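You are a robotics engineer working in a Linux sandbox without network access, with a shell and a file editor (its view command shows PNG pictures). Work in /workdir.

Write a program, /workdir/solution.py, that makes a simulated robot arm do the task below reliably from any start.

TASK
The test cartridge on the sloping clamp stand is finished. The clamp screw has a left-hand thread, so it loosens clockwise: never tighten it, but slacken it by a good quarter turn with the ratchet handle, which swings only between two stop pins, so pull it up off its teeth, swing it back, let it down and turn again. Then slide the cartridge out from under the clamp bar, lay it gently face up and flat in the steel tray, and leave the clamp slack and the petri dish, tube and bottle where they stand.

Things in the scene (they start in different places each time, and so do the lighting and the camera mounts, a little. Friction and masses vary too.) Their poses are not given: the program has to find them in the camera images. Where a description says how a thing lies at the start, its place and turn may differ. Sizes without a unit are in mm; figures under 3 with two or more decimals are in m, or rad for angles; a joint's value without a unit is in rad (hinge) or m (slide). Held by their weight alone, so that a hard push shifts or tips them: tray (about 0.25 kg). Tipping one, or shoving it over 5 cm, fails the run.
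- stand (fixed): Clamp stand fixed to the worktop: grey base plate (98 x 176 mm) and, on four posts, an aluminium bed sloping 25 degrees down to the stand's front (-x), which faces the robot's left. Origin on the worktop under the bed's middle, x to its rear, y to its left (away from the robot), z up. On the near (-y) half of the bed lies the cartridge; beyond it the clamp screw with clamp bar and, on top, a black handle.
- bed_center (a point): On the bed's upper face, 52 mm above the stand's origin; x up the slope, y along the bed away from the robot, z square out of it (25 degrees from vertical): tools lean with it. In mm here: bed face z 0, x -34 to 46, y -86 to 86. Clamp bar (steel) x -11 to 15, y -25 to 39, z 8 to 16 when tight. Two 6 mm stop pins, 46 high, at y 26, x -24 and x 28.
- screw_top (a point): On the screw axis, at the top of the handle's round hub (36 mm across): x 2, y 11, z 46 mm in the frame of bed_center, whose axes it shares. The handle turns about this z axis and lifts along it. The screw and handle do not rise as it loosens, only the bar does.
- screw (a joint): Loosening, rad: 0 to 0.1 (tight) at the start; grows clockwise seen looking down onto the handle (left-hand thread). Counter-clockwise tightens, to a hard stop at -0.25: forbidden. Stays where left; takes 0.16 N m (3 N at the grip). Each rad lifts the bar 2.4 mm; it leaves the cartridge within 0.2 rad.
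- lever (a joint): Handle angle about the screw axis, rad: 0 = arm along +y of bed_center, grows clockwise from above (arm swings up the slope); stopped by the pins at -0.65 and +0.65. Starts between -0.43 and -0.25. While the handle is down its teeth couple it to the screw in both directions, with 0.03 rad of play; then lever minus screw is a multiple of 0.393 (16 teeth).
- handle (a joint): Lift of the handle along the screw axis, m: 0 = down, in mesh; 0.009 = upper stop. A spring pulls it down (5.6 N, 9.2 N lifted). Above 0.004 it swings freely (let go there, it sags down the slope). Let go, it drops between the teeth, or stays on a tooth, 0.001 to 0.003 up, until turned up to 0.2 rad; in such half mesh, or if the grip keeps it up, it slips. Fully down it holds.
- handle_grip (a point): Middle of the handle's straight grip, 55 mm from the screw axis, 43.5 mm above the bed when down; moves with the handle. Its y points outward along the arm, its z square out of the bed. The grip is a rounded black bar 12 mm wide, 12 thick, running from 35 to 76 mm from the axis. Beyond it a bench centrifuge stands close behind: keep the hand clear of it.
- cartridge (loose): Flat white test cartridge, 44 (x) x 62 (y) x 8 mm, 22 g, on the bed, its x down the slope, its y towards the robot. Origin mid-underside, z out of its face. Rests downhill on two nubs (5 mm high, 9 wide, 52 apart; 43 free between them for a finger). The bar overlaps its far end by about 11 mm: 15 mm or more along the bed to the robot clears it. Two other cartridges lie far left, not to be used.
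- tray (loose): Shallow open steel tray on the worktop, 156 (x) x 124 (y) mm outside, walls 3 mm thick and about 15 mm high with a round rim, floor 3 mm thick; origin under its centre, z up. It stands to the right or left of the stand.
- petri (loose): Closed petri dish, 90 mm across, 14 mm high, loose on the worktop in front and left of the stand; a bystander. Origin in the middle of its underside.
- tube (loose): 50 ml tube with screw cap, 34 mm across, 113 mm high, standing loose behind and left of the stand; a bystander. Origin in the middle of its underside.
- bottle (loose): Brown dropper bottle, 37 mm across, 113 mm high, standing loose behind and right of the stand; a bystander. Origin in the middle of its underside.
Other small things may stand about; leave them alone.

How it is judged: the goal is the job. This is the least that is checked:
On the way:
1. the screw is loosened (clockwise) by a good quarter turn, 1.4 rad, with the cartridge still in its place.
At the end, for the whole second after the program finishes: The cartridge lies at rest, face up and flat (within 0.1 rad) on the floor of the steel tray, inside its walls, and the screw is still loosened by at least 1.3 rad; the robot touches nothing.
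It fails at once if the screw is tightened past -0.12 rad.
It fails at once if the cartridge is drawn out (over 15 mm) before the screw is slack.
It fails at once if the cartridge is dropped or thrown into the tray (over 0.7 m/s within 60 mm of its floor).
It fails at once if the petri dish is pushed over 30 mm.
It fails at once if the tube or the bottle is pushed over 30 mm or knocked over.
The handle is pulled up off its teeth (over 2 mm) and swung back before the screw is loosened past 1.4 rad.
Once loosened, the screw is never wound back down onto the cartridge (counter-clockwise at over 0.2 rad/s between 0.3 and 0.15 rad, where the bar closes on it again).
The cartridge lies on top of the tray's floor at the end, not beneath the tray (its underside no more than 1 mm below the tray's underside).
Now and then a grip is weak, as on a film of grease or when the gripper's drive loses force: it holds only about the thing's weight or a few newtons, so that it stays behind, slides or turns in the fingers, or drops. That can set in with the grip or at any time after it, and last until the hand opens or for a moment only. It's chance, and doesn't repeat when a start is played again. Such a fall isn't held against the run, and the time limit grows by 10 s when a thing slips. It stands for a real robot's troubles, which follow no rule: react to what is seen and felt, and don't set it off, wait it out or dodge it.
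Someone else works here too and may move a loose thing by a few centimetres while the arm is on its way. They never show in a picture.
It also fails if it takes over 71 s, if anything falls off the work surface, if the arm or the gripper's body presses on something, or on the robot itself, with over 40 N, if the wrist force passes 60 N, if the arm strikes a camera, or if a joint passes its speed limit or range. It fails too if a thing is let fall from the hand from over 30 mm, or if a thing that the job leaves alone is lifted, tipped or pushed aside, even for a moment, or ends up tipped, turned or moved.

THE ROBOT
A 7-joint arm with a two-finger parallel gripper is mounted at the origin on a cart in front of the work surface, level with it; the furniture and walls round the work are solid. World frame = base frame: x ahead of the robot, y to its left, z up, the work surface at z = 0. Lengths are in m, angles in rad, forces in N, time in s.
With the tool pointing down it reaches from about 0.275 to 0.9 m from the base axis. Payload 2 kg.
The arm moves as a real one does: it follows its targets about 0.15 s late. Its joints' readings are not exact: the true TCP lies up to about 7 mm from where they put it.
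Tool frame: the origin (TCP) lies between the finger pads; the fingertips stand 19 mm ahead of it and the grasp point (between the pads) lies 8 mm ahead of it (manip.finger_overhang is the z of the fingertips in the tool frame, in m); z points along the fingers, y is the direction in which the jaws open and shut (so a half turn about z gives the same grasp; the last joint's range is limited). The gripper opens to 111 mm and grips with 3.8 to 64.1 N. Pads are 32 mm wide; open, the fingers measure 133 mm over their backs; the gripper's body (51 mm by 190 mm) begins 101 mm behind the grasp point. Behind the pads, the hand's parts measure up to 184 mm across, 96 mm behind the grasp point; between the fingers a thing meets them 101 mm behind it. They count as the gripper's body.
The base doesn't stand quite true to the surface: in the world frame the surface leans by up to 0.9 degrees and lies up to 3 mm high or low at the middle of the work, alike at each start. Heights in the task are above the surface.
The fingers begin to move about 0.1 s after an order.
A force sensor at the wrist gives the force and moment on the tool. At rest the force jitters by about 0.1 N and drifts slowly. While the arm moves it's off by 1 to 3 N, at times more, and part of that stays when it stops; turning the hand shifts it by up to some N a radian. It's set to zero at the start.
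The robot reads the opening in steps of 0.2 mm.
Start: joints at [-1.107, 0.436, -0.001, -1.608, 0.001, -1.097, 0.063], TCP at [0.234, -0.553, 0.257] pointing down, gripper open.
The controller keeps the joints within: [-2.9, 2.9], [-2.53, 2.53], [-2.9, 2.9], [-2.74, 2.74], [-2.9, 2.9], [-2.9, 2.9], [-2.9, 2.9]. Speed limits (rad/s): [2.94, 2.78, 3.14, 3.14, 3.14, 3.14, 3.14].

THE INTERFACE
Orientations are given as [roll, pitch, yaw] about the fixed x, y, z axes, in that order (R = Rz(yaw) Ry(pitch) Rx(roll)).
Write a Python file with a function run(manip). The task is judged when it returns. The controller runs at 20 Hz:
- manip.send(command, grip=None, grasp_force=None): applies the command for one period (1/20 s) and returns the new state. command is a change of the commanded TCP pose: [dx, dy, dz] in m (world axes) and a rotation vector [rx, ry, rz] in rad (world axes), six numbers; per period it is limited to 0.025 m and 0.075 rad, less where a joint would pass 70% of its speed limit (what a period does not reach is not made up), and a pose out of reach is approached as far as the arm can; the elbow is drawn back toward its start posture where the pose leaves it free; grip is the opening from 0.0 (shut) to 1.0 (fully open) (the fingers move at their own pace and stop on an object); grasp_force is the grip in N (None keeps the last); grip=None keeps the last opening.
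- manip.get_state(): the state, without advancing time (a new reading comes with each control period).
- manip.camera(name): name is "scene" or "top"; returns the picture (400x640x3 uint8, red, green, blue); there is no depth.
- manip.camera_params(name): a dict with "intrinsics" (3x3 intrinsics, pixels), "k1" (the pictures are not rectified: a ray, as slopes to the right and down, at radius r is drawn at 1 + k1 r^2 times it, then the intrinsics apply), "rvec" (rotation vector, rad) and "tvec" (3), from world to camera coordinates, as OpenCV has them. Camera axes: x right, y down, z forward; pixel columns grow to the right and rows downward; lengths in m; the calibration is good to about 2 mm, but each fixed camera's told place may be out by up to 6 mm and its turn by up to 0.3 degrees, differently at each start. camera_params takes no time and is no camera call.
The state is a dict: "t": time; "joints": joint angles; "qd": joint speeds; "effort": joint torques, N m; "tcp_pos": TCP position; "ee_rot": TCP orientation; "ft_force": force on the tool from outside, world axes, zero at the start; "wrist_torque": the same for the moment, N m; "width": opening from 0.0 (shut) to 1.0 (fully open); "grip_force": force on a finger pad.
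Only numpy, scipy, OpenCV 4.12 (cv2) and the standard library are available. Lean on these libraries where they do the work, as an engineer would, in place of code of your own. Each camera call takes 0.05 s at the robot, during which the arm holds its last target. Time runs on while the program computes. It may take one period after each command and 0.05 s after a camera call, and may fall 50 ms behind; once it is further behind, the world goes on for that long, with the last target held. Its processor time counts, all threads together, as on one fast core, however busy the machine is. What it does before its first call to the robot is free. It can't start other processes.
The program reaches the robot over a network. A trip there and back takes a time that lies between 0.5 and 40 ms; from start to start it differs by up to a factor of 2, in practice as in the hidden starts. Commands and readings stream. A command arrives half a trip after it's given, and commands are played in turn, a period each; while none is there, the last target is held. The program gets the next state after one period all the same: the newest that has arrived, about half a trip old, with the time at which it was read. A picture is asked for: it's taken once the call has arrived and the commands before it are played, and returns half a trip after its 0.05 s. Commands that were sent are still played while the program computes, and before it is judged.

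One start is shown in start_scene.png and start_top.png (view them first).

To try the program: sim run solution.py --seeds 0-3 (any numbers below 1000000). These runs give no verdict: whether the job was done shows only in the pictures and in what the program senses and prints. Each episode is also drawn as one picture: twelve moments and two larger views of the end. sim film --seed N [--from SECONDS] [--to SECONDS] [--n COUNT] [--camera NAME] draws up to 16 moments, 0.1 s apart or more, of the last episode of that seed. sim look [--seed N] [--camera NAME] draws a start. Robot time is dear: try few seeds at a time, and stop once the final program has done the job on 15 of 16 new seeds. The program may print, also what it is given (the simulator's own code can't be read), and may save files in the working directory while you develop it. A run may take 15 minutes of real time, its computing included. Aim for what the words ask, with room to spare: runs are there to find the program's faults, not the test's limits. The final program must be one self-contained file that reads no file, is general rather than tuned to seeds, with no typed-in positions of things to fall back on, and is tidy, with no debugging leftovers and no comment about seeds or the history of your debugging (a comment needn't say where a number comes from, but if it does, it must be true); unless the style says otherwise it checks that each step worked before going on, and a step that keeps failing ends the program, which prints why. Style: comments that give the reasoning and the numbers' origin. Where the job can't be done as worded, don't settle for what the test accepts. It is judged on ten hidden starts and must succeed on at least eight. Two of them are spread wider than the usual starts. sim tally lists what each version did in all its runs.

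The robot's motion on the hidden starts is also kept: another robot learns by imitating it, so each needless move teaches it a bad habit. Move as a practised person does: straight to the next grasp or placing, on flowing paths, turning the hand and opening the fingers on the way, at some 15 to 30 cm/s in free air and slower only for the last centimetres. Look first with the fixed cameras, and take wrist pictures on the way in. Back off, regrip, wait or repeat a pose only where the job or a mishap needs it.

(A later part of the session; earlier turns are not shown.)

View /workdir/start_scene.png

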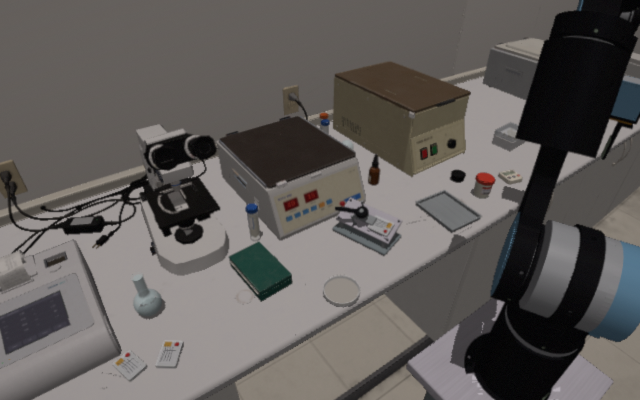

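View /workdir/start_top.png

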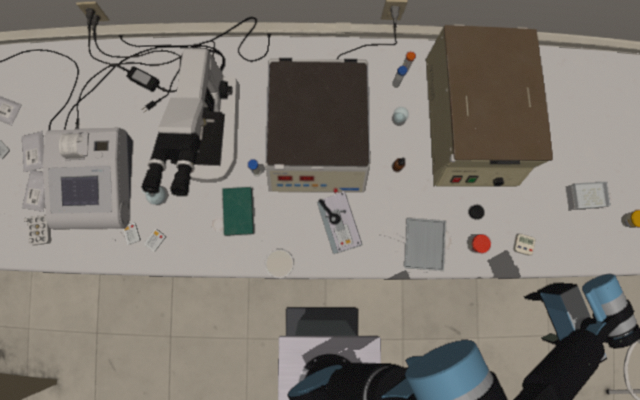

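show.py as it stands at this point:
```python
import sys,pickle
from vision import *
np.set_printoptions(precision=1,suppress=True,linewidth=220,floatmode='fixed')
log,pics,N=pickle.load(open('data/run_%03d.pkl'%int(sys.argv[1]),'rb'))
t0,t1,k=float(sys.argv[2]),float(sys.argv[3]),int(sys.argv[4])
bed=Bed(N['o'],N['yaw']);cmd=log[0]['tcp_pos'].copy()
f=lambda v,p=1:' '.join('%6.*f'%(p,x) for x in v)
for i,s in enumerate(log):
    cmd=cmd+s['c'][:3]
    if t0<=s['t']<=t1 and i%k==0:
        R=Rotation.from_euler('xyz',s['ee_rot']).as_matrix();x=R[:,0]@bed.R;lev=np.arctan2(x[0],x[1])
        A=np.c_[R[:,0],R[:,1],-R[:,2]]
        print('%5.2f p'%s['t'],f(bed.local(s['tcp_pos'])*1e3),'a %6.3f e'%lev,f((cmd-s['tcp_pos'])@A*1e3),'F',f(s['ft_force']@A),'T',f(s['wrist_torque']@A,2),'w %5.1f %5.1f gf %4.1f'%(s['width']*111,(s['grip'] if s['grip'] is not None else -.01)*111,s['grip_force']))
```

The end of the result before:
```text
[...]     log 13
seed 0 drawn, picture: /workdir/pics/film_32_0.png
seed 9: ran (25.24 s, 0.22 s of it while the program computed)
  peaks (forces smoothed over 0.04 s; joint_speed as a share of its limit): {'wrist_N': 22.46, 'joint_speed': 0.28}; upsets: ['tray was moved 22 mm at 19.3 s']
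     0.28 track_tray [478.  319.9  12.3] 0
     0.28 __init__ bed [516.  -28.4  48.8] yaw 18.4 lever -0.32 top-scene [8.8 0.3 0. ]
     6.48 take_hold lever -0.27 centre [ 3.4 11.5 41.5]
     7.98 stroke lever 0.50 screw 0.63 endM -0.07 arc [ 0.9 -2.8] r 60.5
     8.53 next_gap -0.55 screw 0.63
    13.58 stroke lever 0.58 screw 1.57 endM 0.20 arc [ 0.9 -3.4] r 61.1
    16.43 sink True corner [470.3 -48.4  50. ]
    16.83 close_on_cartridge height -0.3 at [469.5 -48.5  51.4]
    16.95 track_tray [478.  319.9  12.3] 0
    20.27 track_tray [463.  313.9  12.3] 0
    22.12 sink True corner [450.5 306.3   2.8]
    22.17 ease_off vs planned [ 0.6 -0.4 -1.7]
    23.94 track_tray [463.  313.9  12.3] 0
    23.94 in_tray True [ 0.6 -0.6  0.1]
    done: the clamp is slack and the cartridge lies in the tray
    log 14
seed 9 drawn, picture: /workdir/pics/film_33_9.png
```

```bash
cd /workdir; python3 show.py 12 21.4 22.6 1 | cut -c1-150;python3 show.py 14 16.3 18 1 | cut -c1-150; python3 plot.py 14 5.2 14
```

View /workdir/z.png

```text
21.42 p -291.5  215.6  140.3 a  0.720 e   -3.4   -1.8  -14.0 F   -1.1   -0.8    0.1 T  -0.02  -0.31   0.01 w  42.0  -1.1 gf 14.8
21.47 p -294.0  215.8  135.5 a  0.719 e   -2.7   -1.5  -12.0 F   -0.9   -1.3   -0.1 T  -0.00  -0.32   0.00 w  42.0  -1.1 gf 14.8
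21.52 p -296.1  216.1  131.5 a  0.719 e   -2.1   -1.2  -10.1 F   -0.7   -1.2   -0.4 T  -0.00  -0.32   0.01 w  42.0  -1.1 gf 14.8
21.57 p -297.8  216.3  128.2 a  0.718 e   -1.6   -0.9   -8.1 F   -1.6   -0.5    0.3 T   0.01  -0.33   0.01 w  42.0  -1.1 gf 14.8
21.62 p -299.2  216.6  125.5 a  0.718 e   -1.1   -0.7   -6.0 F   -1.4    0.1   -0.7 T  -0.01  -0.33   0.00 w  42.0  -1.1 gf 14.8
21.67 p -300.2  216.8  123.4 a  0.718 e   -0.8   -0.5   -4.2 F   -1.3   -0.2   -0.1 T  -0.00  -0.33   0.00 w  42.0  -1.1 gf 14.8
21.72 p -300.8  216.9  122.0 a  0.718 e   -0.6   -0.5   -2.9 F   -0.4    0.0    0.8 T  -0.02  -0.29   0.00 w  42.0  -1.1 gf 14.8
21.77 p -301.1  217.1  121.1 a  0.719 e   -0.6   -0.4   -2.3 F   -0.3   -0.2    0.6 T  -0.01  -0.28   0.00 w  42.0  -1.1 gf 14.8
21.82 p -301.3  217.2  120.4 a  0.719 e   -0.6   -0.5   -1.8 F   -0.4   -0.1    0.8 T   0.01  -0.27  -0.01 w  42.0  -1.1 gf 14.8
21.87 p -301.5  217.2  119.8 a  0.719 e   -0.6   -0.5   -1.5 F   -0.3    0.5    9.3 T  -0.04  -0.35  -0.01 w  42.0  -1.1 gf 15.0
21.92 p -301.5  217.4  119.6 a  0.718 e   -0.9   -0.4   -1.6 F   -0.4    0.6   10.0 T  -0.13  -0.33  -0.01 w  42.2  -1.1 gf 15.0
21.97 p -301.4  217.7  119.7 a  0.719 e   -1.1   -0.3   -1.8 F   -0.4    0.7   10.1 T  -0.18  -0.33   0.00 w  42.2  -1.1 gf 15.0
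22.02 p -301.4  217.7  119.6 a  0.719 e   -1.3   -0.3   -2.1 F   -0.5    0.9   12.4 T  -0.24  -0.34   0.01 w  42.2  -1.1 gf 15.0
22.07 p -301.4  217.8  119.5 a  0.719 e   -0.6   -0.3    0.9 F   -0.2    1.1   14.7 T  -0.27  -0.35   0.00 w  42.2  -1.1 gf 15.0
22.12 p -301.4  217.9  119.5 a  0.719 e   -0.7   -0.2    0.8 F   -0.3    0.9    9.8 T  -0.13  -0.29  -0.01 w  42.2  -1.1 gf 15.0
22.17 p -301.4  217.8  119.8 a  0.719 e   -0.6   -0.2    0.5 F   -0.7    0.1   -0.1 T   0.00  -0.24  -0.00 w  42.0  -1.1 gf 14.9
22.22 p -301.4  217.5  120.2 a  0.719 e   -0.3   -0.3    0.2 F   -1.1    0.0   -0.0 T  -0.02  -0.28  -0.01 w  42.0  54.0 gf 14.8
22.27 p -301.5  217.3  120.5 a  0.719 e   -0.1   -0.3   -0.1 F   -1.1   -0.3    0.5 T  -0.01  -0.28   0.01 w  42.0  54.0 gf 14.8
22.32 p -301.5  217.1  120.7 a  0.718 e    0.0   -0.3   -0.4 F   -1.0   -0.3    0.1 T  -0.00  -0.31   0.01 w  46.5  54.0 gf  0.0
22.37 p -301.4  217.0  120.7 a  0.718 e    0.1   -0.4   -0.5 F   -0.9   -0.4   -0.0 T  -0.00  -0.31   0.00 w  51.5  54.0 gf  0.0
22.42 p -301.4  217.0  120.8 a  0.718 e    0.2   -0.4    0.1 F   -0.9   -0.2    0.2 T  -0.01  -0.30   0.01 w  53.2  -1.1 gf  0.0
22.47 p -301.2  217.0  120.8 a  0.719 e    0.6   -0.5    1.9 F   -1.0   -0.3    0.3 T  -0.01  -0.29   0.01 w  53.7  -1.1 gf  0.0
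22.52 p -301.1  217.0  121.0 a  0.719 e    1.3   -0.6    4.7 F   -1.0   -0.0   -0.1 T  -0.01  -0.31   0.01 w  53.9  -1.1 gf  0.0
22.57 p -300.6  217.2  121.7 a  0.719 e    2.0   -0.5    8.1 F   -1.0   -0.3    0.0 T  -0.00  -0.30   0.01 w  53.9  -1.1 gf  0.0
16.33 p    4.6  -39.3   22.3 a  0.000 e   -0.4   -0.7   -1.3 F   -0.5   -2.4    0.8 T   0.45  -0.28  -0.03 w  58.0  -1.1 gf  0.0
16.38 p    4.6  -39.3   22.0 a  0.000 e   -0.4   -0.7   -1.3 F    0.1   -2.5    3.4 T   0.56  -0.26  -0.03 w  58.0  -1.1 gf  1.3
16.43 p    4.6  -39.2   21.8 a  0.000 e   -0.5   -0.8   -1.4 F   -0.2   -2.9   11.3 T   0.91  -0.31  -0.04 w  58.0  -1.1 gf  5.1
16.48 p    4.6  -39.2   21.6 a  0.000 e    0.3   -0.8    1.7 F    0.4   -3.2   21.1 T   1.32  -0.30  -0.06 w  58.0  -1.1 gf  9.9
16.53 p    4.6  -39.2   21.5 a  0.000 e    0.3   -0.8    1.7 F    1.4   -4.0   25.8 T   1.65  -0.11  -0.10 w  58.0  -1.1 gf 12.4
16.58 p    4.6  -39.2   21.8 a  0.000 e    0.3   -0.8    1.5 F    1.1   -3.6   11.3 T   1.07  -0.07  -0.09 w  58.0  -1.1 gf  5.5
16.63 p    4.6  -39.3   22.2 a -0.000 e    0.3   -0.7    1.1 F   -0.2   -2.3    0.8 T   0.43  -0.17  -0.03 w  58.0   0.0 gf  0.1
16.68 p    4.6  -39.6   22.4 a -0.000 e    0.5   -0.7    0.7 F   -0.6   -2.7    0.5 T   0.47  -0.29  -0.01 w  58.0   0.0 gf  0.0
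16.73 p    4.7  -39.9   22.6 a -0.000 e    0.7   -0.9    0.5 F   -0.9   -2.6    0.7 T   0.46  -0.28  -0.02 w  53.2   0.0 gf  0.0
16.78 p    4.9  -39.9   22.8 a  0.000 e    0.7   -1.1    0.3 F   -1.0   -1.9    0.7 T   0.44  -0.28  -0.03 w  43.7   0.0 gf 14.7
16.83 p    5.0  -39.9   23.0 a  0.000 e    0.7   -1.2    0.1 F   -0.6   -2.2    0.5 T   0.46  -0.29  -0.02 w  43.7   0.0 gf 15.0
17.00 p    4.7  -39.5   23.5 a  0.000 e   -0.5   -0.8   -0.0 F   -1.0   -2.4    0.2 T   0.49  -0.28  -0.02 w  43.7  -1.1 gf 15.0
17.05 p    4.6  -39.5   23.6 a -0.000 e   -2.3   -0.6    0.5 F   -0.8   -2.4    0.3 T   0.48  -0.28  -0.02 w  43.7  -1.1 gf 15.0
17.10 p    4.7  -39.5   23.7 a -0.000 e   -4.4   -0.4    1.1 F   -0.5   -2.4    0.3 T   0.48  -0.26  -0.01 w  43.7  -1.1 gf 15.0
17.15 p    4.7  -40.2   23.7 a -0.001 e   -5.9   -0.3    1.6 F   -0.1   -2.3    0.2 T   0.49  -0.25  -0.02 w  43.7  -1.1 gf 15.0
17.20 p    4.9  -41.6   23.8 a -0.000 e   -6.6   -0.2    1.9 F   -0.6   -2.6    0.6 T   0.47  -0.25  -0.02 w  43.7  -1.1 gf 15.0
17.25 p    5.0  -43.8   23.9 a -0.000 e   -6.7   -0.2    2.0 F   -0.4   -3.0    0.3 T   0.49  -0.27  -0.02 w  43.7  -1.1 gf 15.0
17.30 p    5.2  -46.2   24.0 a  0.000 e   -6.4   -0.1    2.0 F   -0.9   -1.4   -0.2 T   0.49  -0.28  -0.02 w  43.7  -1.1 gf 15.0
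17.35 p    5.3  -48.7   24.2 a  0.000 e   -6.1   -0.1    2.3 F   -1.4   -1.8   -0.0 T   0.47  -0.30  -0.02 w  43.7  -1.1 gf 15.0
17.40 p    5.4  -50.9   24.4 a  0.000 e   -5.6    0.0    3.0 F   -0.3   -2.2    0.4 T   0.48  -0.30  -0.02 w  43.7  -1.1 gf 15.0
17.45 p    5.3  -53.1   24.8 a -0.000 e   -4.9    0.3    4.0 F   -0.5   -2.0    1.0 T   0.49  -0.29  -0.02 w  43.7  -1.1 gf 15.0
17.50 p    5.2  -55.2   25.4 a -0.000 e   -4.0    0.4    4.9 F   -0.6   -2.2    0.1 T   0.49  -0.29  -0.02 w  43.7  -1.1 gf 15.0
17.55 p    5.5  -57.0   26.4 a -0.000 e   -3.5    0.3    5.4 F   -0.7   -1.8    0.2 T   0.49  -0.31  -0.02 w  43.7  -1.1 gf 15.0
17.60 p    5.9  -58.4   27.8 a -0.000 e   -2.9   -0.0    4.3 F   -0.8   -1.9    0.4 T   0.48  -0.27  -0.02 w  43.7  -1.1 gf 15.0
17.65 p    6.2  -59.8   29.4 a  0.000 e   -1.3    0.9    5.0 F   -0.8   -2.0    0.5 T   0.47  -0.30  -0.01 w  43.7  -1.1 gf 15.0
17.70 p    6.4  -60.9   31.0 a -0.000 e    0.4    2.4    6.8 F   -0.8   -2.0   -0.0 T   0.50  -0.32  -0.02 w  43.7  -1.1 gf 15.0
17.75 p    6.9  -61.9   32.7 a -0.001 e    2.1    4.2    9.6 F   -0.2   -2.3   -0.0 T   0.51  -0.27  -0.02 w  43.7  -1.1 gf 15.0
17.80 p    7.9  -63.1   34.9 a -0.001 e    4.2    6.0   12.9 F   -1.2   -3.1   -0.2 T   0.52  -0.33  -0.02 w  43.7  -1.1 gf 15.0
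17.85 p    9.7  -63.8   38.3 a -0.001 e    5.8    7.5   16.4 F   -1.0   -3.1   -1.4 T   0.52  -0.32  -0.02 w  43.7  -1.1 gf 15.0
17.90 p   12.3  -63.9   43.0 a -0.001 e    6.8    8.8   19.8 F   -1.2   -3.0   -0.2 T   0.51  -0.30  -0.02 w  43.7  -1.1 gf 15.0
17.95 p   15.3  -63.7   49.0 a  0.001 e    7.6   10.1   23.0 F    0.0   -3.1   -0.0 T   0.50  -0.28  -0.03 w  43.7  -1.1 gf 15.0
18.00 p   18.6  -63.7   56.1 a  0.002 e    8.4    9.9   25.0 F    0.2   -2.2   -1.4 T   0.50  -0.29  -0.02 w  43.7  -1.1 gf 15.0
```

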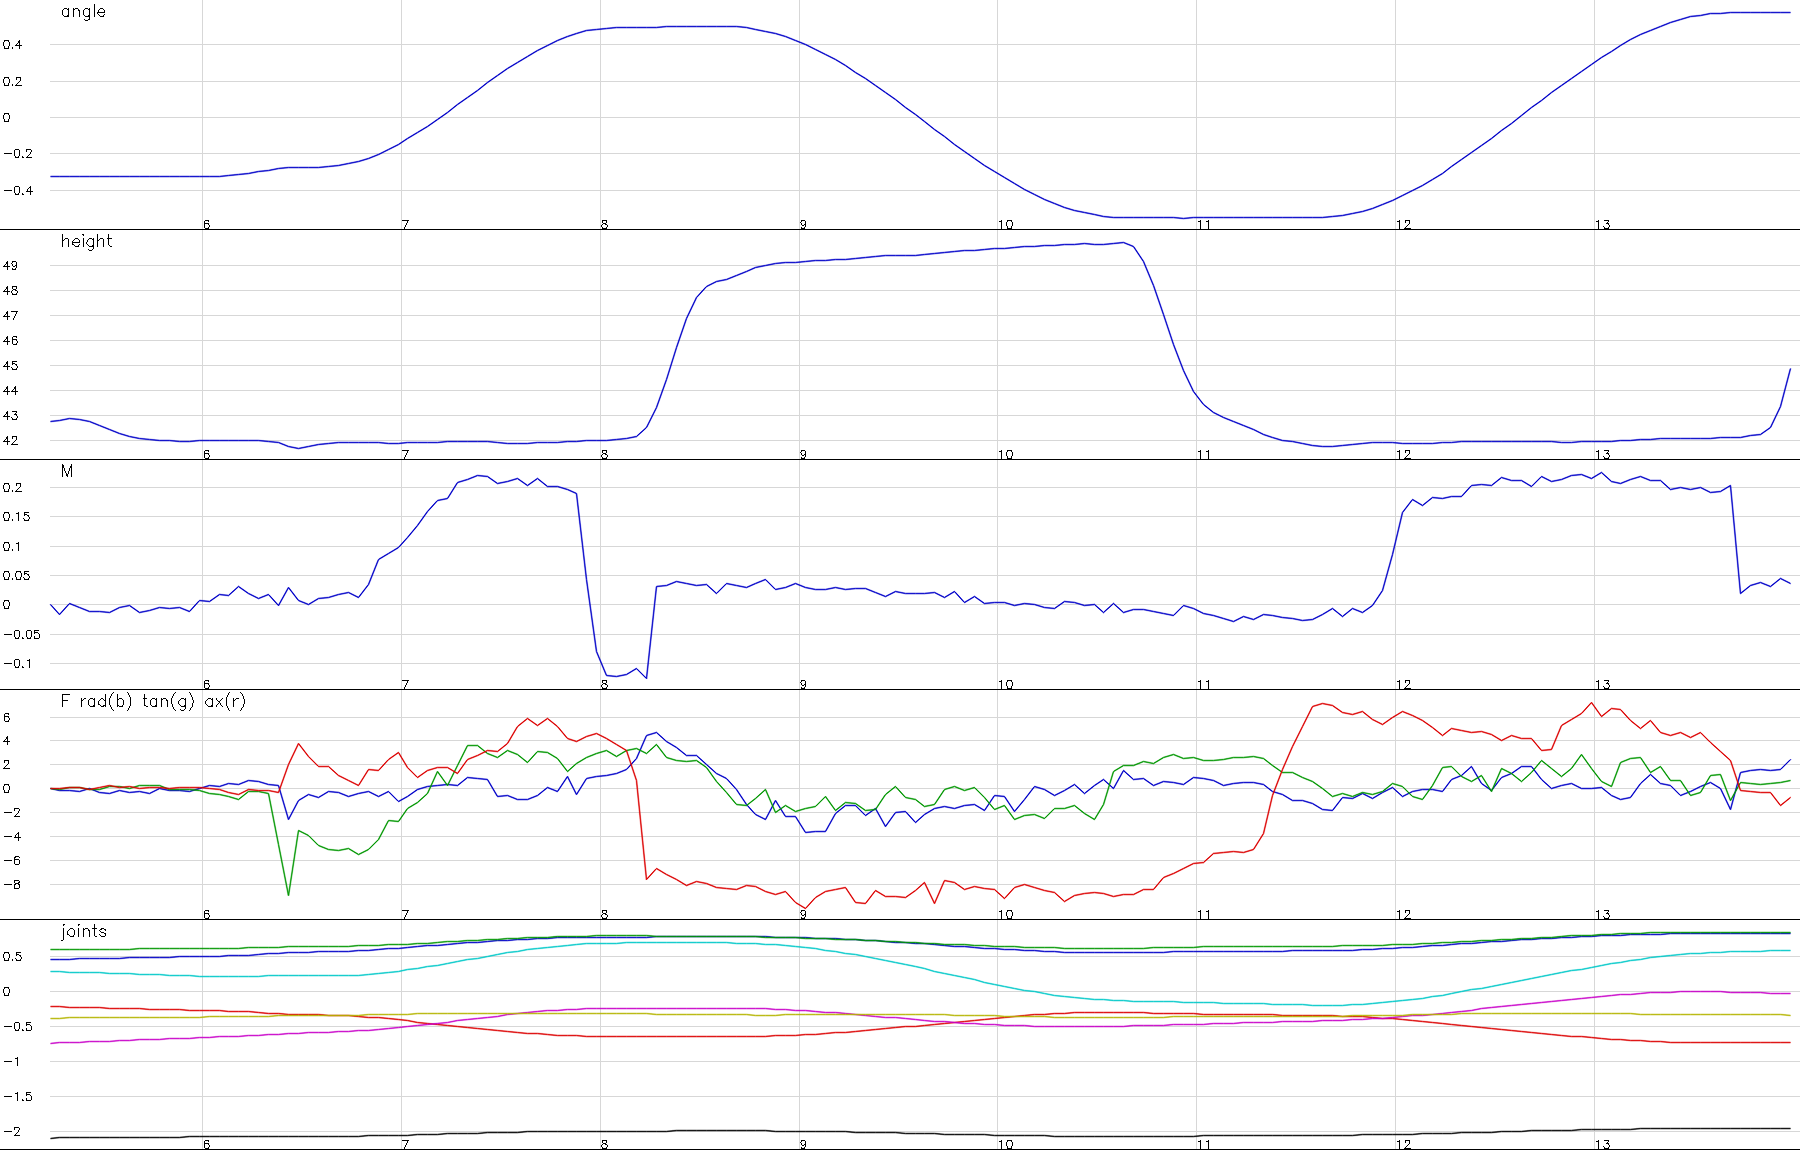

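```bash
cd /workdir; python3 show.py 12 16.5 21.4 1 | cut -c1-150 | awk 'NR<32||NR%3==0'
```

```text
16.52 p    0.9  -35.5   24.1 a  0.000 e   -0.3   -0.7   -1.4 F   -1.3   -0.9    2.6 T   0.60  -0.22  -0.01 w  58.0  -1.1 gf  1.3
16.57 p    0.9  -35.5   23.8 a  0.000 e   -0.3   -0.7   -1.4 F    0.3   -0.9   11.1 T   0.93  -0.06  -0.05 w  58.0  -1.1 gf  5.5
16.62 p    0.9  -35.5   23.7 a  0.000 e    0.5   -0.7    1.6 F    1.5   -1.2   20.0 T   1.26   0.15  -0.10 w  58.0  -1.1 gf 10.0
16.67 p    0.9  -35.5   23.7 a  0.001 e    0.6   -0.7    1.6 F    1.7   -1.5   18.4 T   1.32   0.26  -0.11 w  58.0  -1.1 gf  9.3
16.72 p    0.9  -35.6   24.2 a  0.001 e    0.5   -0.8    1.1 F   -0.4   -1.4    1.1 T   0.75  -0.04  -0.05 w  58.0  -1.1 gf  0.7
16.77 p    1.2  -35.8   24.7 a  0.001 e    0.6   -1.0    0.5 F   -1.5   -0.8   -0.1 T   0.48  -0.29   0.01 w  58.0   0.0 gf  0.0
16.82 p    1.3  -35.8   25.3 a  0.001 e    0.4   -1.2   -0.1 F   -1.8   -0.7   -0.1 T   0.47  -0.29   0.01 w  58.0   0.0 gf  0.0
16.87 p    1.2  -35.6   25.7 a  0.001 e    0.1   -1.1   -0.4 F   -1.4   -1.3   -0.3 T   0.47  -0.29   0.01 w  53.2   0.0 gf  0.0
16.92 p    0.9  -35.4   25.9 a -0.000 e   -0.2   -0.8   -0.5 F   -1.3   -1.1    0.0 T   0.47  -0.28   0.02 w  43.4   0.0 gf 14.9
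16.97 p    0.7  -35.3   25.9 a -0.000 e   -0.2   -0.5   -0.5 F   -1.4   -1.1    0.0 T   0.50  -0.30   0.02 w  43.4   0.0 gf 15.0
17.14 p    0.6  -35.3   25.9 a -0.000 e   -0.8   -0.4   -0.3 F   -0.6   -2.1    2.6 T   0.66  -0.14   0.01 w  43.4  -1.1 gf 15.0
17.19 p    0.8  -35.3   25.9 a -0.001 e   -2.5   -0.4    0.3 F   -0.1   -1.5    2.2 T   0.61  -0.07   0.01 w  43.4  -1.1 gf 15.0
17.24 p    0.9  -35.5   25.9 a -0.001 e   -4.5   -0.4    1.0 F   -0.2   -1.6    2.3 T   0.65  -0.03  -0.01 w  43.4  -1.1 gf 15.0
17.29 p    1.0  -36.0   25.9 a -0.001 e   -6.1   -0.3    1.6 F   -0.3   -0.8    0.1 T   0.52  -0.13   0.02 w  43.4  -1.1 gf 15.0
17.34 p    1.0  -37.5   25.9 a -0.001 e   -6.7   -0.1    1.9 F   -1.3   -1.0   -0.5 T   0.50  -0.26   0.02 w  43.4  -1.1 gf 15.0
17.39 p    1.1  -39.9   26.0 a -0.001 e   -6.6    0.0    2.0 F   -1.6   -0.8   -0.6 T   0.50  -0.28   0.01 w  43.4  -1.1 gf 15.0
17.44 p    1.3  -42.5   26.1 a -0.001 e   -6.2    0.1    1.9 F   -1.8   -1.5   -0.5 T   0.52  -0.30   0.01 w  43.4  -1.1 gf 15.0
17.49 p    1.6  -45.0   26.3 a  0.000 e   -5.8   -0.0    2.2 F   -1.6   -1.5   -1.2 T   0.49  -0.30   0.01 w  43.4  -1.1 gf 15.0
17.54 p    1.9  -47.3   26.6 a  0.001 e   -5.3   -0.2    2.9 F   -2.0   -1.2   -0.6 T   0.51  -0.30   0.01 w  43.4  -1.1 gf 15.0
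17.59 p    2.2  -49.5   26.9 a  0.001 e   -4.5   -0.3    3.8 F   -1.2   -1.4   -0.6 T   0.49  -0.30   0.01 w  43.4  -1.1 gf 15.0
17.64 p    2.4  -51.7   27.5 a  0.001 e   -3.5   -0.4    4.6 F   -1.3   -0.6   -0.5 T   0.49  -0.31   0.02 w  43.4  -1.1 gf 15.0
17.69 p    2.6  -53.7   28.5 a  0.001 e   -2.9   -0.5    5.2 F   -1.3    0.2   -0.2 T   0.49  -0.34   0.01 w  43.4  -1.1 gf 15.0
17.74 p    2.6  -54.9   29.9 a  0.001 e   -2.5   -0.5    4.3 F   -1.0   -0.3   -0.4 T   0.49  -0.30   0.02 w  43.4  -1.1 gf 15.0
17.79 p    2.6  -56.1   31.3 a  0.001 e   -1.0    0.7    5.1 F   -0.7   -1.0   -0.2 T   0.50  -0.31   0.01 w  43.4  -1.1 gf 15.0
17.84 p    2.8  -57.2   32.8 a  0.001 e    0.7    2.3    7.0 F   -1.4   -2.1   -0.0 T   0.51  -0.31   0.02 w  43.4  -1.1 gf 15.0
17.89 p    3.2  -58.4   34.5 a  0.001 e    2.7    4.1    9.7 F   -1.9   -1.9   -0.4 T   0.52  -0.32   0.00 w  43.4  -1.1 gf 15.0
17.94 p    4.1  -59.7   36.8 a  0.000 e    4.9    6.1   13.0 F   -1.8   -1.6   -0.7 T   0.54  -0.35   0.02 w  43.4  -1.1 gf 15.0
17.99 p    5.8  -60.4   40.2 a  0.000 e    6.5    7.7   16.4 F   -1.2   -0.8   -1.5 T   0.53  -0.33   0.02 w  43.4  -1.1 gf 15.0
18.04 p    8.2  -60.5   44.9 a  0.000 e    7.5    9.1   19.8 F   -2.3   -0.6   -0.6 T   0.51  -0.32   0.01 w  43.4  -1.1 gf 15.0
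18.09 p   11.2  -60.5   50.8 a  0.001 e    8.4   10.4   23.1 F   -2.2   -1.9    0.3 T   0.52  -0.31   0.01 w  43.4  -1.1 gf 15.0
18.14 p   14.6  -60.5   57.9 a  0.002 e    9.5   10.4   25.0 F   -2.7    0.6   -1.5 T   0.52  -0.32   0.01 w  43.4  -1.1 gf 15.0
18.24 p   22.3  -59.8   75.0 a  0.010 e   12.5    4.7   23.9 F    0.1    0.1   -1.7 T   0.46  -0.33   0.01 w  43.4  -1.1 gf 15.0
18.39 p   27.7  -53.9  101.2 a  0.029 e   16.7  -10.6   15.1 F   -2.7    0.0    1.1 T   0.39  -0.35   0.02 w  43.4  -1.1 gf 15.0
18.54 p   17.4  -40.7  121.0 a  0.057 e   20.5  -24.7    6.5 F   -0.1    0.2    0.2 T   0.38  -0.34   0.01 w  43.4  -1.1 gf 15.0
18.69 p   -5.8  -21.2  134.5 a  0.102 e   20.7  -28.7    4.5 F   -2.4   -2.2   -0.3 T   0.43  -0.35   0.01 w  43.4  -1.1 gf 15.0
18.84 p  -31.7   -0.2  146.4 a  0.164 e   19.3  -30.2    4.4 F   -2.9   -1.3    0.3 T   0.39  -0.33   0.01 w  43.4  -1.1 gf 15.0
18.99 p  -57.6   21.2  158.7 a  0.239 e   16.9  -31.8    3.9 F   -0.9   -1.1   -0.4 T   0.35  -0.35   0.01 w  43.4  -1.1 gf 15.0
19.14 p  -82.4   42.5  171.1 a  0.321 e   14.0  -34.3    3.0 F   -1.2   -0.5   -2.9 T   0.28  -0.36   0.00 w  43.4  -1.1 gf 15.0
19.29 p -108.0   63.9  183.4 a  0.403 e   10.8  -35.8    2.1 F   -0.6    0.4   -1.2 T   0.22  -0.36   0.01 w  43.4  -1.1 gf 15.0
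19.44 p -133.9   85.4  195.7 a  0.481 e    7.6  -36.6    1.3 F   -2.9    0.2    0.4 T   0.17  -0.35   0.01 w  43.4  -1.1 gf 15.0
19.59 p -159.8  106.8  207.9 a  0.553 e    4.6  -37.3    0.4 F   -0.4   -0.1    0.4 T   0.11  -0.36   0.01 w  43.4  -1.1 gf 15.0
19.74 p -185.6  128.2  220.2 a  0.616 e    1.8  -37.0   -0.6 F   -0.2    0.2    0.5 T   0.07  -0.34   0.00 w  43.4  -1.1 gf 15.0
19.89 p -211.2  149.1  232.2 a  0.665 e   -0.3  -32.2   -1.4 F   -1.4   -0.1    0.5 T   0.05  -0.32  -0.00 w  43.7  -1.1 gf  4.6
20.04 p -233.4  167.0  242.4 a  0.696 e   -1.2  -25.5   -3.2 F   -1.9   -0.4   -0.1 T   0.03  -0.33   0.00 w  42.2  -1.1 gf 14.8
20.19 p -251.8  181.7  248.7 a  0.711 e   -1.0  -13.9  -14.3 F   -1.3    0.0   -0.9 T   0.05  -0.31   0.00 w  42.0  -1.1 gf 14.8
20.34 p -265.6  191.6  241.3 a  0.715 e    0.3   -1.9  -21.3 F   -1.8   -1.2    0.1 T   0.06  -0.32   0.00 w  42.0  -1.1 gf 14.8
20.49 p -271.4  196.8  222.9 a  0.719 e   -0.2   -0.6  -14.4 F   -1.5    0.3    1.1 T   0.00  -0.32  -0.01 w  42.0  -1.1 gf 14.8
20.77 p -274.7  199.7  206.2 a  0.720 e    0.1   -2.0   -3.3 F   -1.8    0.3   -0.6 T  -0.02  -0.31  -0.01 w  42.0  -1.1 gf 14.8
20.92 p -276.3  202.5  204.1 a  0.719 e    2.4    0.3  -16.8 F   -0.5   -0.3    1.4 T   0.00  -0.32   0.01 w  42.0  -1.1 gf 14.8
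21.07 p -279.4  208.6  190.4 a  0.718 e    2.0    1.8  -24.1 F   -2.1   -0.0   -0.5 T   0.01  -0.31   0.01 w  42.0  -1.1 gf 14.8
21.22 p -282.2  213.7  167.0 a  0.720 e   -3.2   -0.8  -22.1 F   -0.3   -1.3   -0.5 T  -0.02  -0.27  -0.01 w  42.0  -1.1 gf 14.8
21.37 p -288.9  215.4  145.8 a  0.720 e   -4.0   -2.0  -16.1 F   -1.5   -0.5   -0.6 T  -0.03  -0.32   0.01 w  42.0  -1.1 gf 14.8
```

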